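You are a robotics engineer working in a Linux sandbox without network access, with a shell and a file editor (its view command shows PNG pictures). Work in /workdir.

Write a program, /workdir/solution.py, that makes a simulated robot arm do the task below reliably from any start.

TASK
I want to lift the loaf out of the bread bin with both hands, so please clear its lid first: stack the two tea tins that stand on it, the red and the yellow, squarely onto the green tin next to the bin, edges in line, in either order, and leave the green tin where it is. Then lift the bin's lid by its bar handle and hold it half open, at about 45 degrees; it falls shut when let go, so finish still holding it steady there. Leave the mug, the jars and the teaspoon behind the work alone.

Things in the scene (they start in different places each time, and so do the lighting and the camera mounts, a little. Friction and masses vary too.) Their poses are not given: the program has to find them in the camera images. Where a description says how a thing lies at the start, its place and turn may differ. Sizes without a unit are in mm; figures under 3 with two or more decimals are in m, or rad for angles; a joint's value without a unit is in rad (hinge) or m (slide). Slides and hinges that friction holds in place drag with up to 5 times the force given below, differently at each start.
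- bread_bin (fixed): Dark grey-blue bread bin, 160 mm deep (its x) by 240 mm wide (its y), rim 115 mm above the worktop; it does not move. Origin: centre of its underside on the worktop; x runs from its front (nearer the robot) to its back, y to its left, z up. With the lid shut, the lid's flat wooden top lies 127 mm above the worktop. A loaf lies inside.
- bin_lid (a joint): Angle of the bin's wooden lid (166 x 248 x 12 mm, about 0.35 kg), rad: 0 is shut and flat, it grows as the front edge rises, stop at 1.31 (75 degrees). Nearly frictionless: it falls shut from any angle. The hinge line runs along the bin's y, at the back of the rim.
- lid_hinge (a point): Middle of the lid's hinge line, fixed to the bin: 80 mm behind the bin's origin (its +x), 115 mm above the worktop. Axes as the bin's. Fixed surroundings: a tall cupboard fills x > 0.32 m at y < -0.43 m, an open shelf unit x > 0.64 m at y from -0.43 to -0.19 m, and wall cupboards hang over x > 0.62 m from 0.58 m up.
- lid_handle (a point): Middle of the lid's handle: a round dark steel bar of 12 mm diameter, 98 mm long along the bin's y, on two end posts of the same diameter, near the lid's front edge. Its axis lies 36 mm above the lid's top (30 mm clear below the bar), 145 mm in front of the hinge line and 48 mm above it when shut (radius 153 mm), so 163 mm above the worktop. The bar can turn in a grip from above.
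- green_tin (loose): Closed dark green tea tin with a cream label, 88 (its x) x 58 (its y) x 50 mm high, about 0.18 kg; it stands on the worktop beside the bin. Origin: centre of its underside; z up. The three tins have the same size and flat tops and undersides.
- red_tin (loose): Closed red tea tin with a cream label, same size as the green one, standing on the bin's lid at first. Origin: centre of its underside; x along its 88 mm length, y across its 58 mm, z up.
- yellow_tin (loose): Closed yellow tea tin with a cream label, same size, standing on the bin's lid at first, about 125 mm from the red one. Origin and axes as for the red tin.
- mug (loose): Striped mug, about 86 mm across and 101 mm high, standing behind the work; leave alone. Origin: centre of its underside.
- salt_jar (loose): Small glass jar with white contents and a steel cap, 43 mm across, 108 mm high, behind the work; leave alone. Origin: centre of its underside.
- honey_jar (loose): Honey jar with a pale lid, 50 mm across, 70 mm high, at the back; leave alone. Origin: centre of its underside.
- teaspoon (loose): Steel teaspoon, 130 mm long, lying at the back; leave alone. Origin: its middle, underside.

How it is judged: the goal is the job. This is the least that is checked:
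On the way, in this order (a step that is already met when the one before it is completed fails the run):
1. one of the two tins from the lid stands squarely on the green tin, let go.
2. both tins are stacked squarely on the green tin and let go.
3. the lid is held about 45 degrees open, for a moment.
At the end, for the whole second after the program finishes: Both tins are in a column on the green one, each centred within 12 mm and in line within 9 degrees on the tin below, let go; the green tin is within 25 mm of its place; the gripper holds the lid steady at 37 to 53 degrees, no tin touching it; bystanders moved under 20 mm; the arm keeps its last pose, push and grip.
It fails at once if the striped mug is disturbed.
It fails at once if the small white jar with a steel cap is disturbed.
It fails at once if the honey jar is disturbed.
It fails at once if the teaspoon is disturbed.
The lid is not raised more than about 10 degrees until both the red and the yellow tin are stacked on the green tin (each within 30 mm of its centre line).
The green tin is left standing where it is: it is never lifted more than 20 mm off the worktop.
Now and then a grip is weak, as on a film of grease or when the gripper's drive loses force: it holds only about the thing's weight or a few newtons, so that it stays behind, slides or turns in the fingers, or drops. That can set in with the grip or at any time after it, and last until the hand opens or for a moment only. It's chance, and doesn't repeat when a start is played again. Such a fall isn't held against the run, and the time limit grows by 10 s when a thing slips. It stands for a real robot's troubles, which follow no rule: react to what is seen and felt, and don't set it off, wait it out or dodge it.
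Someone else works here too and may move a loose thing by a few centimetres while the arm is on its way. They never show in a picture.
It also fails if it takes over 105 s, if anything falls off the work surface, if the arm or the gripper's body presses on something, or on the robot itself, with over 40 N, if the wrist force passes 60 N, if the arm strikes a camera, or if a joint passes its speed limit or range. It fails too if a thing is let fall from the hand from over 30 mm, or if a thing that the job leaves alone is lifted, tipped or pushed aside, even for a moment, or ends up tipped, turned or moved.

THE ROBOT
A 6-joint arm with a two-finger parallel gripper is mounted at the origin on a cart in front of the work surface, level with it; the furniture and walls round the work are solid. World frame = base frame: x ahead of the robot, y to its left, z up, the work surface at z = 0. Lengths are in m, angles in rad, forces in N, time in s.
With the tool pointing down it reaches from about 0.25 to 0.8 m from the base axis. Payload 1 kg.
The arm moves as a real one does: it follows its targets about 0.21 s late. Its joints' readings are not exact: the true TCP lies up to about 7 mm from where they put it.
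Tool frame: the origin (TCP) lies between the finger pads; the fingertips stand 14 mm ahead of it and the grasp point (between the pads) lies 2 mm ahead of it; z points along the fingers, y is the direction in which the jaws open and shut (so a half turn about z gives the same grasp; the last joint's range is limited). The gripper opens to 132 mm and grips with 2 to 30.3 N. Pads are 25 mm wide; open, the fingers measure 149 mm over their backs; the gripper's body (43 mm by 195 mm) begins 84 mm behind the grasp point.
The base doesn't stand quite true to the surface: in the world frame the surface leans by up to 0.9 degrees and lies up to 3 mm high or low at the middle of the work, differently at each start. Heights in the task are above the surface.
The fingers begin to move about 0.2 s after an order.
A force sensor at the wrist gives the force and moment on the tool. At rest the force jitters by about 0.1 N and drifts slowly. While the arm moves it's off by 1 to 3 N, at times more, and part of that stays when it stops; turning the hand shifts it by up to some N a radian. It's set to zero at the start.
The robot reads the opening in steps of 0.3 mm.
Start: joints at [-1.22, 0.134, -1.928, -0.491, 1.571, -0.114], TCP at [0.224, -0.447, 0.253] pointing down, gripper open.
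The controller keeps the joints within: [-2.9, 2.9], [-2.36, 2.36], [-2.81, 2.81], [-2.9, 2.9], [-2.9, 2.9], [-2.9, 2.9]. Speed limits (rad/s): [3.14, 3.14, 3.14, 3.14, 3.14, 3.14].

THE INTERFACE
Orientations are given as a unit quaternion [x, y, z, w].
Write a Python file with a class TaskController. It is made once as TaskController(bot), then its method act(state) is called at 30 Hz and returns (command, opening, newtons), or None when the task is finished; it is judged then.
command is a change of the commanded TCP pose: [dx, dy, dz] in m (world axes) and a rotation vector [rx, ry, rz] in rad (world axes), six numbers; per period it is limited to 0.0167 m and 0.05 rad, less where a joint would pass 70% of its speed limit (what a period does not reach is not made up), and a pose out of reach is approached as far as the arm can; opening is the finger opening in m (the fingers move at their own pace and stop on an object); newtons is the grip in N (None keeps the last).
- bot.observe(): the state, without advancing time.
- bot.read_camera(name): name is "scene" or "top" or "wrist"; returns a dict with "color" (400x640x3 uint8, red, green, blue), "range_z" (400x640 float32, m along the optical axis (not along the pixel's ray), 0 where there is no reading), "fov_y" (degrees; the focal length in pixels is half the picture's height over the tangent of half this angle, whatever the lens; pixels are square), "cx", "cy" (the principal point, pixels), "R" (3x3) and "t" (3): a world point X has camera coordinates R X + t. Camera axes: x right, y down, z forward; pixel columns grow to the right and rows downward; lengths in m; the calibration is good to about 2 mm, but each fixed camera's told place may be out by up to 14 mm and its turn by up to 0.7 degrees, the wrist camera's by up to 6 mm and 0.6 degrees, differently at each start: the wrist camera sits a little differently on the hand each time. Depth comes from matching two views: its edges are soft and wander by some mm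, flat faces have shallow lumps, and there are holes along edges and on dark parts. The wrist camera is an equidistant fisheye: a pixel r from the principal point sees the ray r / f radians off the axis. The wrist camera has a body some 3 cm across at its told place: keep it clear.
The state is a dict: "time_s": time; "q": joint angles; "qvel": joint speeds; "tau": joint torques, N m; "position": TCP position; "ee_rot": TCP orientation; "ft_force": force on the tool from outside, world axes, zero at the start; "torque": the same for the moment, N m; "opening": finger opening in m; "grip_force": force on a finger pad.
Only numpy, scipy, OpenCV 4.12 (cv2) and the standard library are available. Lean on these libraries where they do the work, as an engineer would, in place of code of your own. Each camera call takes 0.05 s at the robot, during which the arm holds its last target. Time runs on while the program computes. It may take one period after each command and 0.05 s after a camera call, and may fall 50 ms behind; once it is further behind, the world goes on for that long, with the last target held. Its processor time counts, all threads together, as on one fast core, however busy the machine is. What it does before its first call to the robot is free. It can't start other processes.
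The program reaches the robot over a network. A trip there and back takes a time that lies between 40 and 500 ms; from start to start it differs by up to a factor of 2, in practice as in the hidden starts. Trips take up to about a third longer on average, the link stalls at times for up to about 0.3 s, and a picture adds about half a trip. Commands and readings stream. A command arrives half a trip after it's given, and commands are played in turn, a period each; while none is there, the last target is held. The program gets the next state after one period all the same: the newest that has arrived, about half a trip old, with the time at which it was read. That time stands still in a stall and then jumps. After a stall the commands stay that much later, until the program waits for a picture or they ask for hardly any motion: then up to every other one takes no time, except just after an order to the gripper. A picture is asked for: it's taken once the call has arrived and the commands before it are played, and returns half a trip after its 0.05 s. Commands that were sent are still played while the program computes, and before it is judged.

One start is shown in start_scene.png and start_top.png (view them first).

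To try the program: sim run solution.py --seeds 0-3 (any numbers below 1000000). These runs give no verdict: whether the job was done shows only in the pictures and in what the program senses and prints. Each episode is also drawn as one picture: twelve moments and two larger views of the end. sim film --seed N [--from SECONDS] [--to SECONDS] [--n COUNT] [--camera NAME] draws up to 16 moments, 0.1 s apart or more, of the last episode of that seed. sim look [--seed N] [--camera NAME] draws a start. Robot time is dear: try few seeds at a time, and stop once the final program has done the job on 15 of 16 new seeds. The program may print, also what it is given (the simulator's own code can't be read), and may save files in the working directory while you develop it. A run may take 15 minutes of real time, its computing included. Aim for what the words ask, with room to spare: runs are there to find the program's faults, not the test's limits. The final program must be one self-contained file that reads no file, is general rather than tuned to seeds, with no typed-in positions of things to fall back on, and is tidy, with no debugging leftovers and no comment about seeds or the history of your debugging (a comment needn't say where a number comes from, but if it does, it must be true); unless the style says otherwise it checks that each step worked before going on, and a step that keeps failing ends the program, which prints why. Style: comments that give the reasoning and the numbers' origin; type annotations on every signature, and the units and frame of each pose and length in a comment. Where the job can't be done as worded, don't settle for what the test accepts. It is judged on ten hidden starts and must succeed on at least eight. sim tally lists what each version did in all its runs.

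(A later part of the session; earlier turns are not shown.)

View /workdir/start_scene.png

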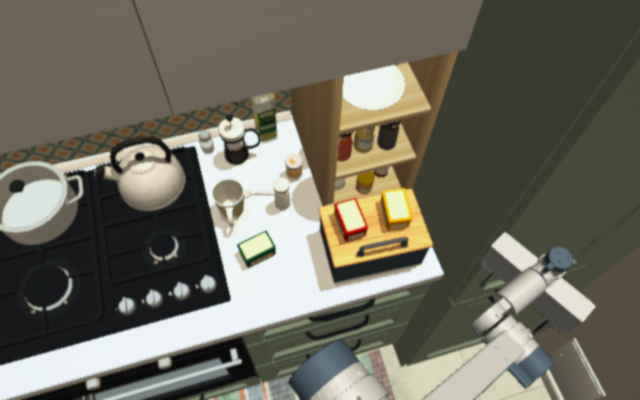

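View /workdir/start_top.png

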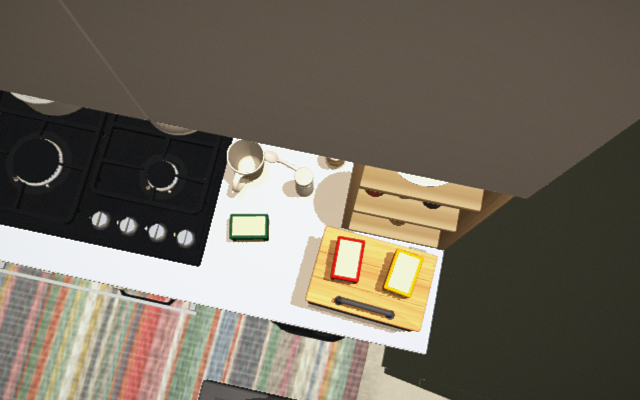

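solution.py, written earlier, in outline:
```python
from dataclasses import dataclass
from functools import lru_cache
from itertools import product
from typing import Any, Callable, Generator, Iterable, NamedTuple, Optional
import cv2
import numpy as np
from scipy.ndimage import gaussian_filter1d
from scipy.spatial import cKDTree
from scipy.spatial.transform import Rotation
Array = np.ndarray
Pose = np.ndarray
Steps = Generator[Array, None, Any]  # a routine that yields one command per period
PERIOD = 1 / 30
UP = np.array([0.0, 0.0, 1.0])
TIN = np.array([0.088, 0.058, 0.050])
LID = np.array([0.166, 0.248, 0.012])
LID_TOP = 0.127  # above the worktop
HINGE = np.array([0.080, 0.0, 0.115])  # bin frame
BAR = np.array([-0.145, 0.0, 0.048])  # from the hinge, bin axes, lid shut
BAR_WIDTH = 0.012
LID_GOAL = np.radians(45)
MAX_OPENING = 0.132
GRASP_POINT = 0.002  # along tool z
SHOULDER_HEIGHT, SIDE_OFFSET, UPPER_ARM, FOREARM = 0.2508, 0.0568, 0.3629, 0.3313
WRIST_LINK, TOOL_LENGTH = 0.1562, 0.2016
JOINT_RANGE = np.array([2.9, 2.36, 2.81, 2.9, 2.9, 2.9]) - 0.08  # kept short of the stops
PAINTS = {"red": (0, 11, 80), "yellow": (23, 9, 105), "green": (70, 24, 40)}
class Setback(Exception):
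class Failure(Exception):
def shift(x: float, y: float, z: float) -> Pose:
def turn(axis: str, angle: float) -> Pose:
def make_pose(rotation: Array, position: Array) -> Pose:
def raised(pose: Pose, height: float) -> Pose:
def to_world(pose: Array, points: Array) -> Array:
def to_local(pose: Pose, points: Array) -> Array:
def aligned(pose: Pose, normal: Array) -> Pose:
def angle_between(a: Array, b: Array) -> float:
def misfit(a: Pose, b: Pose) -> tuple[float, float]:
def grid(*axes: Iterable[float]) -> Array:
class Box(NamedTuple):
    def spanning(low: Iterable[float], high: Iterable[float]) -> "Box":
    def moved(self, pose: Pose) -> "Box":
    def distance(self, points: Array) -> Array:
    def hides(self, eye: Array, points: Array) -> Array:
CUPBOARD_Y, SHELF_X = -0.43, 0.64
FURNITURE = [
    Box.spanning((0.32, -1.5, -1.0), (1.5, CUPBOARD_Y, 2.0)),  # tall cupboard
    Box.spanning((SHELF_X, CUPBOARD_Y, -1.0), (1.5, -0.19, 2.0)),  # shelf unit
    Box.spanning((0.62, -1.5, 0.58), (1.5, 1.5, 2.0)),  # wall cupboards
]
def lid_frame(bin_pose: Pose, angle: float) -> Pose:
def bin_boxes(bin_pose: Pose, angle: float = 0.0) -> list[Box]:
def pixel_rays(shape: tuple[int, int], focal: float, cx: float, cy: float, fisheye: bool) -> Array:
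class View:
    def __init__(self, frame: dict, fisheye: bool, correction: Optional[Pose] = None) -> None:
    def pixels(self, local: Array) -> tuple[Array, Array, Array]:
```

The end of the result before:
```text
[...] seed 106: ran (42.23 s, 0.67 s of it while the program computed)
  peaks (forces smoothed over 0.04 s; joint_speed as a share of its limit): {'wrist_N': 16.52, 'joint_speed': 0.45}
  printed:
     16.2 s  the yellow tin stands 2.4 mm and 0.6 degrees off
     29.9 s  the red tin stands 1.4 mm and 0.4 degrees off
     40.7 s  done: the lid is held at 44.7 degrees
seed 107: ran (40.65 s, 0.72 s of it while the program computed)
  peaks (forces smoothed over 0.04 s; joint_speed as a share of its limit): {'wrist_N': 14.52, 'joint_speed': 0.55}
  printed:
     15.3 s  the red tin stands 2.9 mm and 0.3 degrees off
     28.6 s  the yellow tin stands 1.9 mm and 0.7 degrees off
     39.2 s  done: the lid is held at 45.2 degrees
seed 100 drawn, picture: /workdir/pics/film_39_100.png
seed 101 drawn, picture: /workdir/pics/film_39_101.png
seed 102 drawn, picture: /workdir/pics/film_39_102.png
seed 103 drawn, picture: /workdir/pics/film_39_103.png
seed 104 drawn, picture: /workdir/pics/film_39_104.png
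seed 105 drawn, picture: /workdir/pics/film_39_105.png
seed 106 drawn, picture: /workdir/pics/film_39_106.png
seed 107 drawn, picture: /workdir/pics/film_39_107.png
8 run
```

```bash
cd /workdir; sim run solution.py --seeds 108-115; python3 -c "
import cv2,numpy as np,glob
for k,r in enumerate((range(100,108),range(108,116))):
    i=[cv2.resize(cv2.imread(glob.glob(f'pics/film_*_{s}.png')[0])[675:],(960,360),interpolation=cv2.INTER_AREA) for s in r]
    cv2.imwrite(f'e{k}.png',np.vstack([np.hstack(i[j:j+2]) for j in range(0,8,2)]))"
```

View /workdir/e0.png

View /workdir/e1.png

```text
seed 108: ran (46.84 s, 0.72 s of it while the program computed)
  peaks (forces smoothed over 0.04 s; joint_speed as a share of its limit): {'wrist_N': 16.84, 'joint_speed': 0.56}
  printed:
     18.7 s  the red tin stands 1.7 mm and 0.6 degrees off
     34.5 s  the yellow tin stands 1.6 mm and 0.1 degrees off
     45.4 s  done: the lid is held at 45.1 degrees
seed 109: ran (44.97 s, 0.69 s of it while the program computed)
  peaks (forces smoothed over 0.04 s; joint_speed as a share of its limit): {'wrist_N': 20.28, 'joint_speed': 0.48}
  printed:
     17.0 s  the red tin stands 0.5 mm and 0.4 degrees off
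     33.0 s  the yellow tin stands 1.6 mm and 0.1 degrees off
     43.5 s  done: the lid is held at 44.3 degrees
seed 110: ran (45.04 s, 0.71 s of it while the program computed)
  peaks (forces smoothed over 0.04 s; joint_speed as a share of its limit): {'wrist_N': 13.79, 'joint_speed': 0.33}
  printed:
     18.1 s  the yellow tin stands 1.5 mm and 0.2 degrees off
     32.6 s  the red tin stands 2.0 mm and 0.4 degrees off
     43.5 s  done: the lid is held at 44.6 degrees
seed 111: ran (44.01 s, 0.73 s of it while the program computed)
  peaks (forces smoothed over 0.04 s; joint_speed as a share of its limit): {'wrist_N': 15.43, 'joint_speed': 0.47}
  printed:
     17.3 s  the red tin stands 2.2 mm and 0.6 degrees off
     32.1 s  the yellow tin stands 2.1 mm and 0.1 degrees off
     42.6 s  done: the lid is held at 44.7 degrees
seed 112: ran (42.89 s, 0.62 s of it while the program computed)
  peaks (forces smoothed over 0.04 s; joint_speed as a share of its limit): {'wrist_N': 15.47, 'joint_speed': 0.46}
  printed:
     16.4 s  the yellow tin stands 1.3 mm and 0.2 degrees off
     30.9 s  the red tin stands 1.8 mm and 0.2 degrees off
     41.5 s  done: the lid is held at 44.8 degrees
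seed 113: ran (44.24 s, 0.7 s of it while the program computed)
  peaks (forces smoothed over 0.04 s; joint_speed as a share of its limit): {'wrist_N': 20.52, 'joint_speed': 0.52}
  printed:
     16.7 s  the yellow tin stands 1.3 mm and 0.1 degrees off
     32.4 s  the red tin stands 3.7 mm and 0.7 degrees off
     42.8 s  done: the lid is held at 43.9 degrees
seed 114: ran (43.07 s, 0.68 s of it while the program computed)
  peaks (forces smoothed over 0.04 s; joint_speed as a share of its limit): {'wrist_N': 15.09, 'joint_speed': 0.5}
  printed:
     17.1 s  the red tin stands 1.5 mm and 0.2 degrees off
     30.7 s  the yellow tin stands 1.4 mm and 0.0 degrees off
     41.6 s  done: the lid is held at 45.3 degrees
seed 115: ran (41.21 s, 0.71 s of it while the program computed)
  peaks (forces smoothed over 0.04 s; joint_speed as a share of its limit): {'wrist_N': 19.65, 'joint_speed': 0.34}
  printed:
     15.7 s  the yellow tin stands 2.4 mm and 0.0 degrees off
     29.1 s  the red tin stands 1.3 mm and 0.3 degrees off
     39.7 s  done: the lid is held at 45.3 degrees
seed 108 drawn, picture: /workdir/pics/film_47_108.png
seed 109 drawn, picture: /workdir/pics/film_47_109.png
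seed 110 drawn, picture: /workdir/pics/film_47_110.png
seed 111 drawn, picture: /workdir/pics/film_47_111.png
seed 112 drawn, picture: /workdir/pics/film_47_112.png
seed 113 drawn, picture: /workdir/pics/film_47_113.png
seed 114 drawn, picture: /workdir/pics/film_47_114.png
seed 115 drawn, picture: /workdir/pics/film_47_115.png
8 run
```

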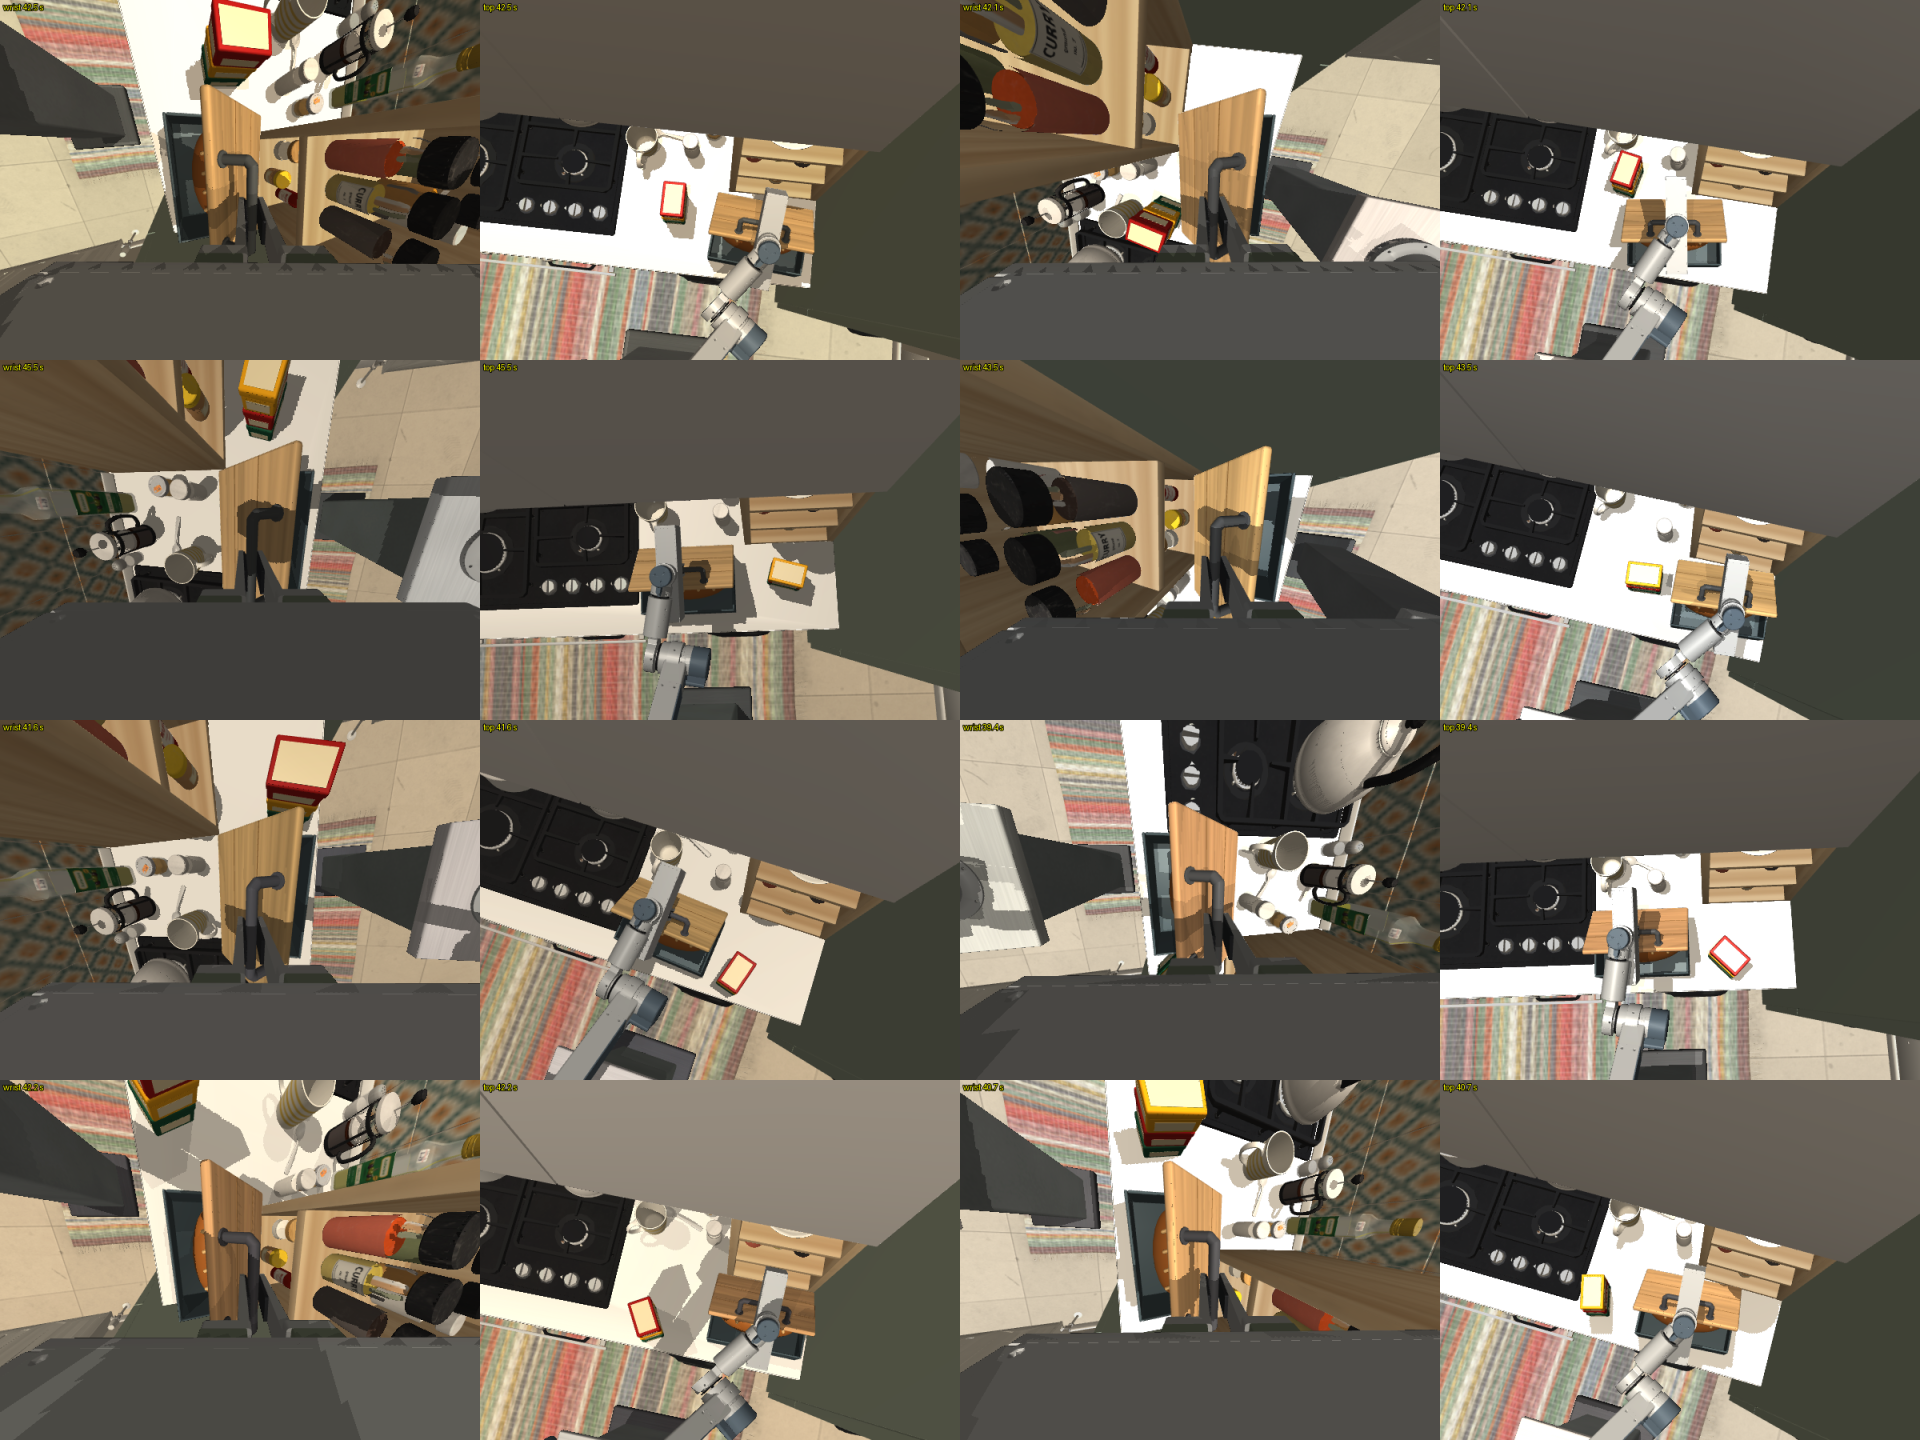

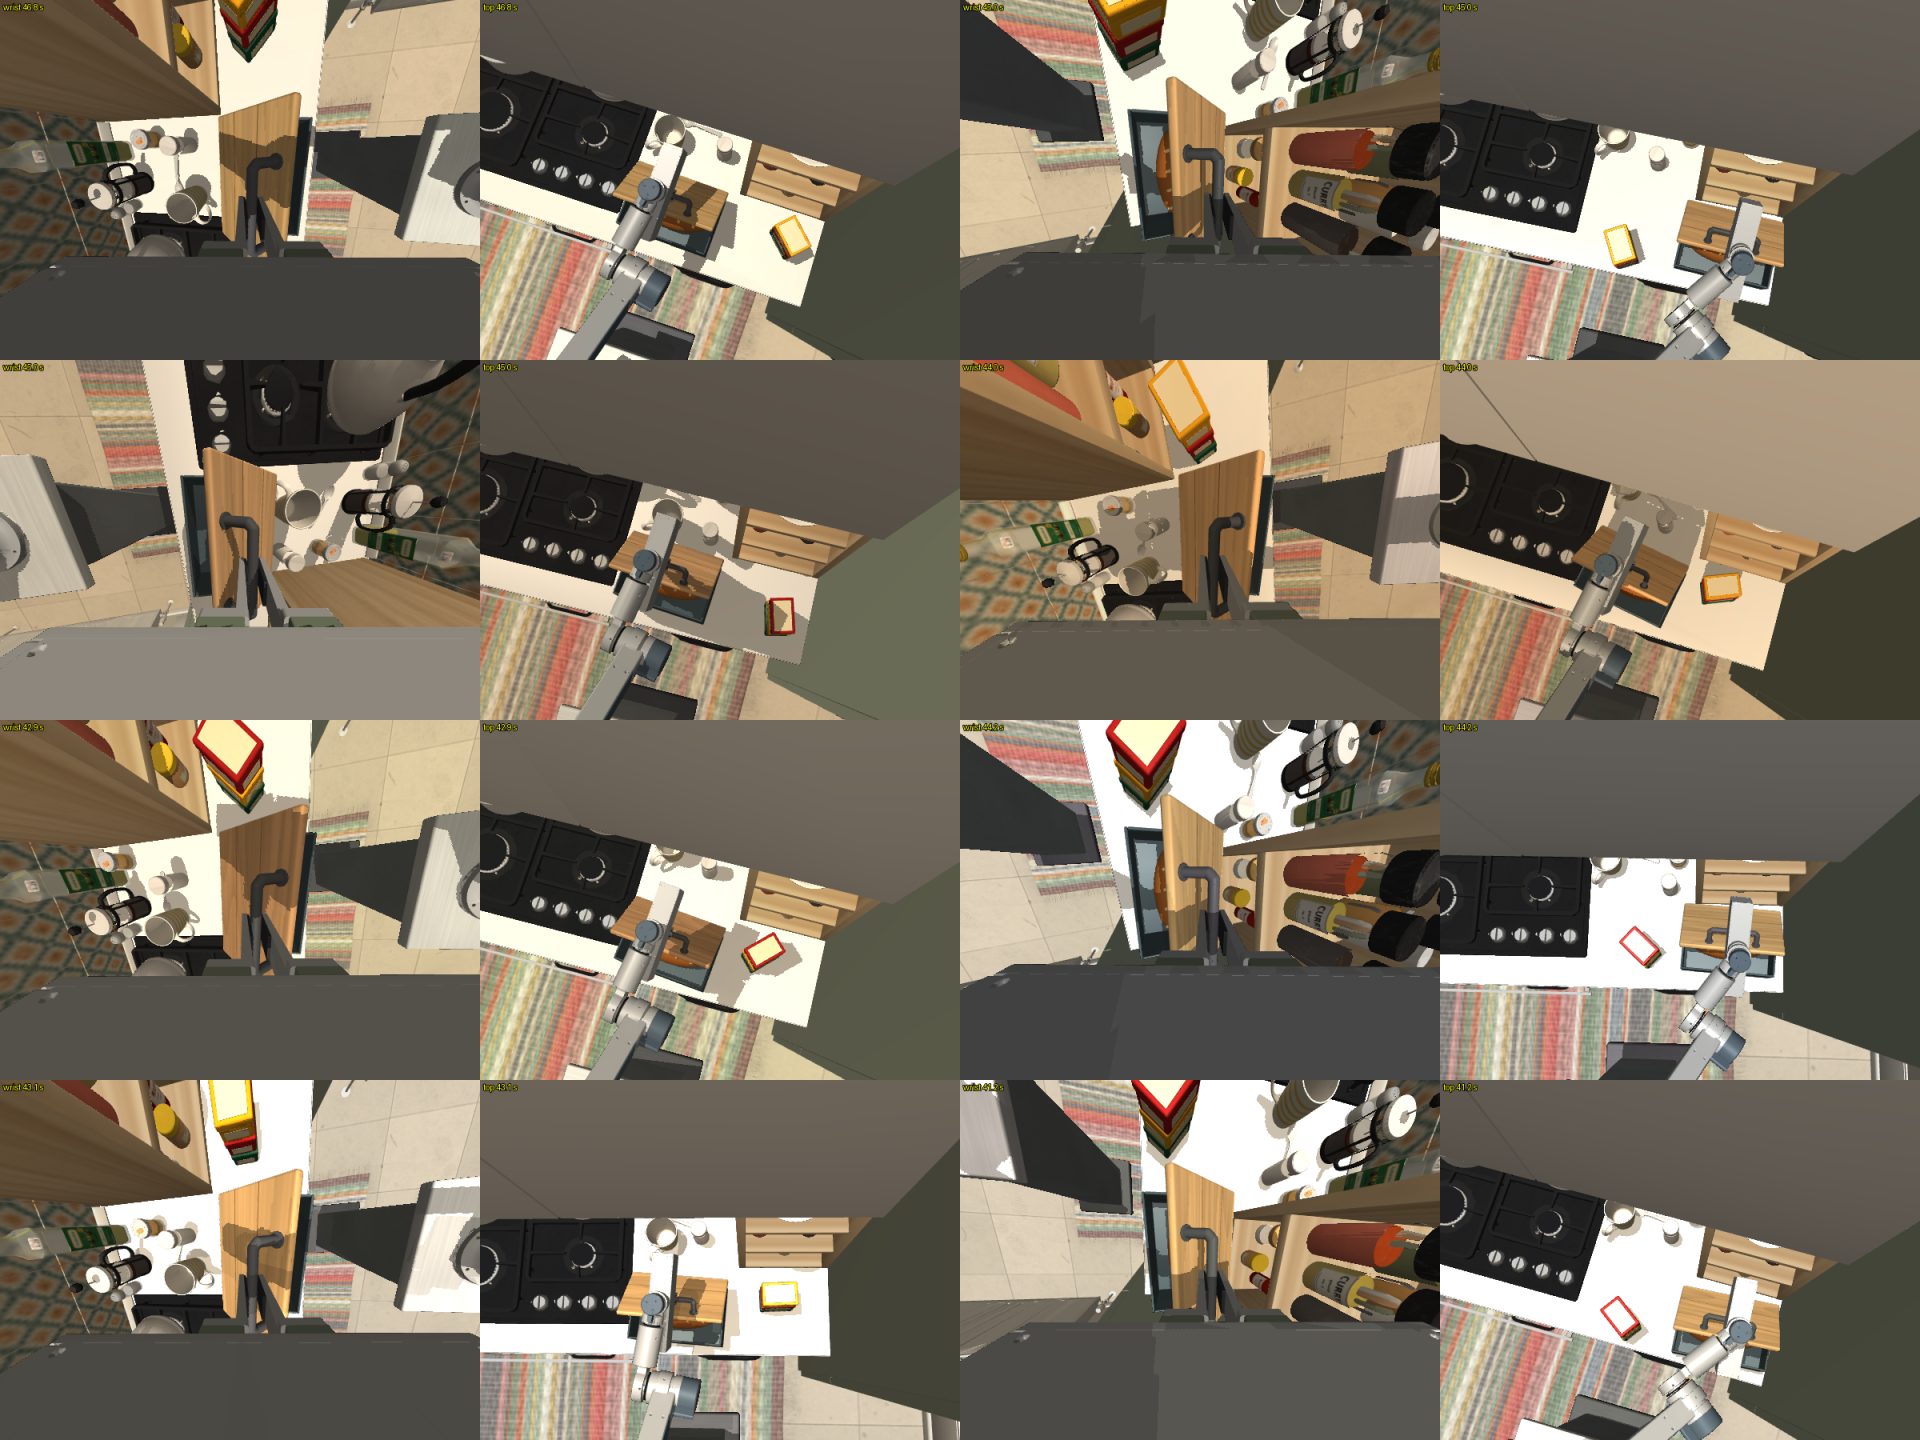

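```bash
cd /workdir; python3 - <<'E'
import ast,re
s=open('solution.py').read();t=ast.parse(s)
for n in ast.walk(t):
    if isinstance(n,ast.FunctionDef):
        if n.returns is None or any(a.annotation is None and a.arg!='self' for a in n.args.args): print('annot',n.name)
for w in set(re.findall(r'\b[A-Za-z_]\w+\b',s)):
    if len(re.findall(r'\b'+w+r'\b',s))==1 and re.search(r'(def |class |^|import .*)'+w+r'\b( =|\(|$|,)',s,re.M): print('once',w)
print(re.findall(r'seed|pickle|TEST:|debug',s))
E
sim tally | tail -30
```

```text
once act
[]
version 1, probe0.py: 6 runs, on seeds 0-5; peak wrist force 0 N, highest fall 0 mm, largest shift of a thing to be left alone 0 mm
version 2, probe1.py: 1 runs, on seeds 0; peak wrist force 1 N, highest fall 0 mm, largest shift of a thing to be left alone 0 mm
version 3, dev.py: 3 runs, on seeds 0-2; peak wrist force 50 N, highest fall 0 mm, largest shift of a thing to be left alone 0 mm
version 4, dev.py: 4 runs, on seeds 0,3-5; peak wrist force 22 N, highest fall 0 mm, largest shift of a thing to be left alone 0 mm
version 5, drop.py: 2 runs, on seeds 6-7; peak wrist force 12 N, highest fall 762 mm, largest shift of a thing to be left alone 5 mm
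version 6, drop.py: 2 runs, on seeds 8-9; peak wrist force 11 N, highest fall 776 mm, largest shift of a thing to be left alone 1 mm
version 7, drop.py: 2 runs, on seeds 6-7; peak wrist force 44 N, highest fall 64 mm, largest shift of a thing to be left alone 6 mm
version 8, drop.py: 2 runs, on seeds 8-9; peak wrist force 26 N, highest fall 66 mm, largest shift of a thing to be left alone 1 mm
version 9, dev.py: 6 runs, on seeds 10-15; peak wrist force 28 N, highest fall 0 mm, largest shift of a thing to be left alone 0 mm
version 10, mv.py: 2 runs, on seeds 16-17; peak wrist force 16 N, highest fall 0 mm, largest shift of a thing to be left alone 0 mm
version 11, ld.py: 1 runs, on seeds 18; peak wrist force 17 N, highest fall 0 mm, largest shift of a thing to be left alone 0 mm
version 12, solution.py as it stands: 16 runs, on seeds 100-115; peak wrist force 26 N, highest fall 0 mm, largest shift of a thing to be left alone 0 mm
```

```bash
cd /workdir; cat > t9.py <<'E'
from solution import *
import pickle
np.set_printoptions(precision=1,suppress=True,linewidth=200);rows=[]
for f in('d/r_520_-45.pkl','d/r_507_-261.pkl'):
    d=pickle.load(open(f,'rb'));c=TaskController(None);c.bin=d['bin']
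    a=View(d['pics'][2][2],True,d['corr']);b=View([p for p in d['pics'] if p[1]>11][0][2],True,d['corr'])
    ga,gb=(c.find_tin(v,'green',True) for v in(a,b));print(f,'green',(gb-ga)[:3,3]*1000,np.degrees(misfit(ga,gb)[1]),'cam',(a.camera-b.camera)[:3,3]*1000)
    rows.append(np.hstack([a.colour,b.colour,cv2.absdiff(a.colour,b.colour)])[...,::-1])
cv2.imwrite('m.png',np.vstack(rows))
E
python3 t9.py
```

View /workdir/m.png

```text
d/r_520_-45.pkl green [ 3.3  1.8 -0.1] 2.06107994049897 cam [-5.2  2.7 -0.4]
d/r_507_-261.pkl green [0.2 0.2 0.1] 0.23018960685334972 cam [-4.1 -3.4 -1.7]
```

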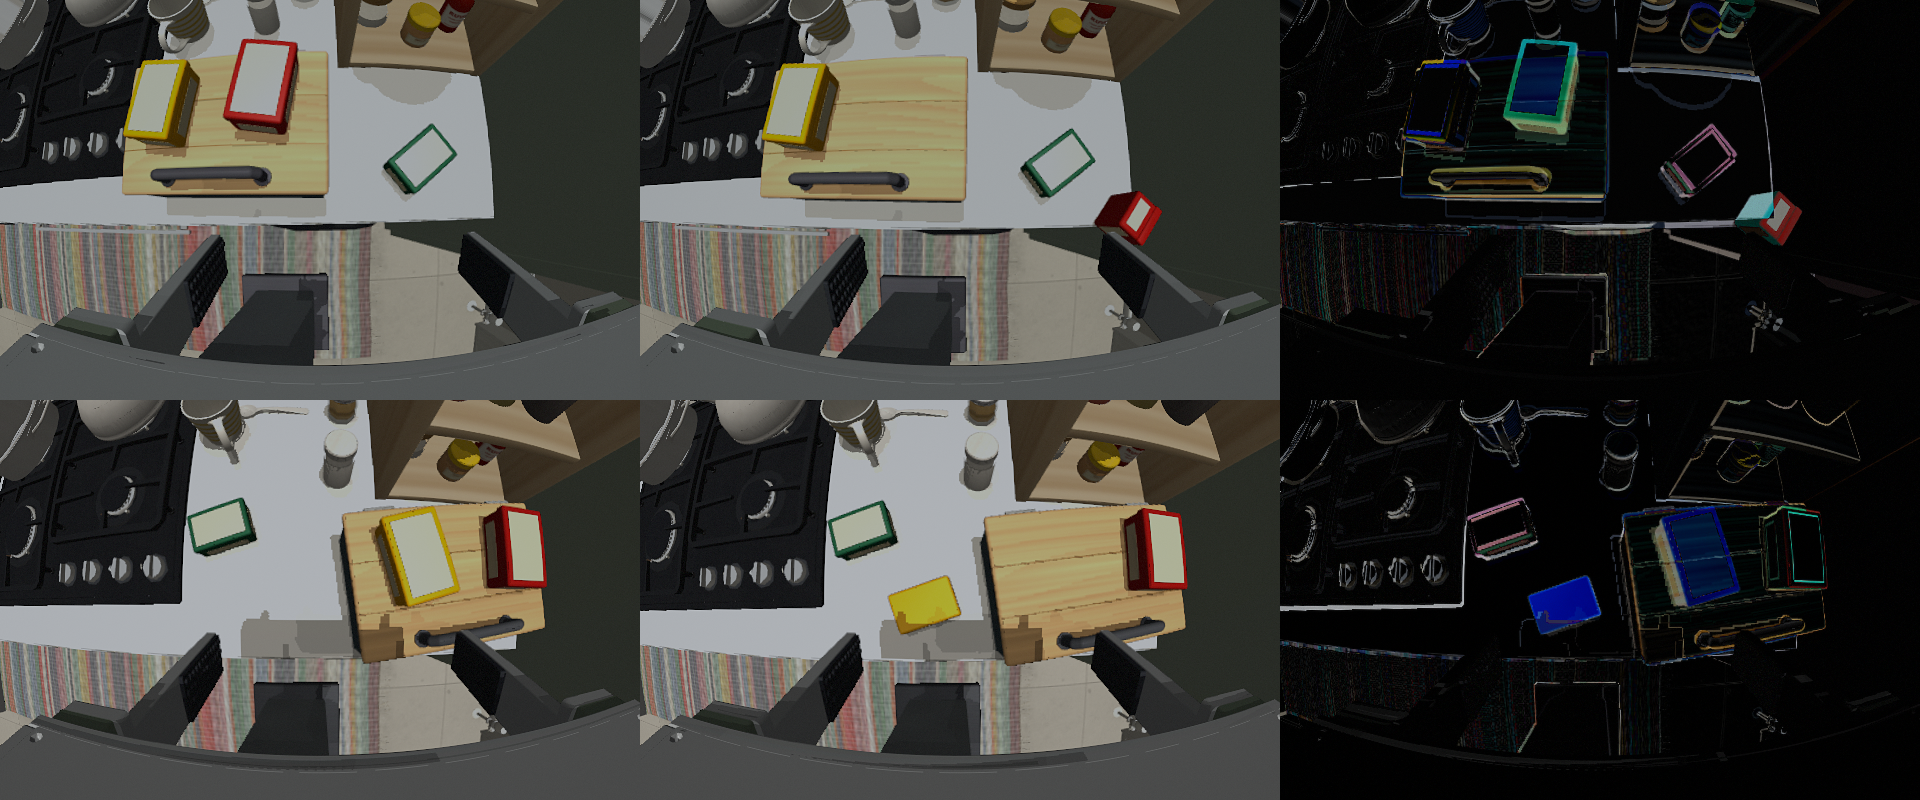

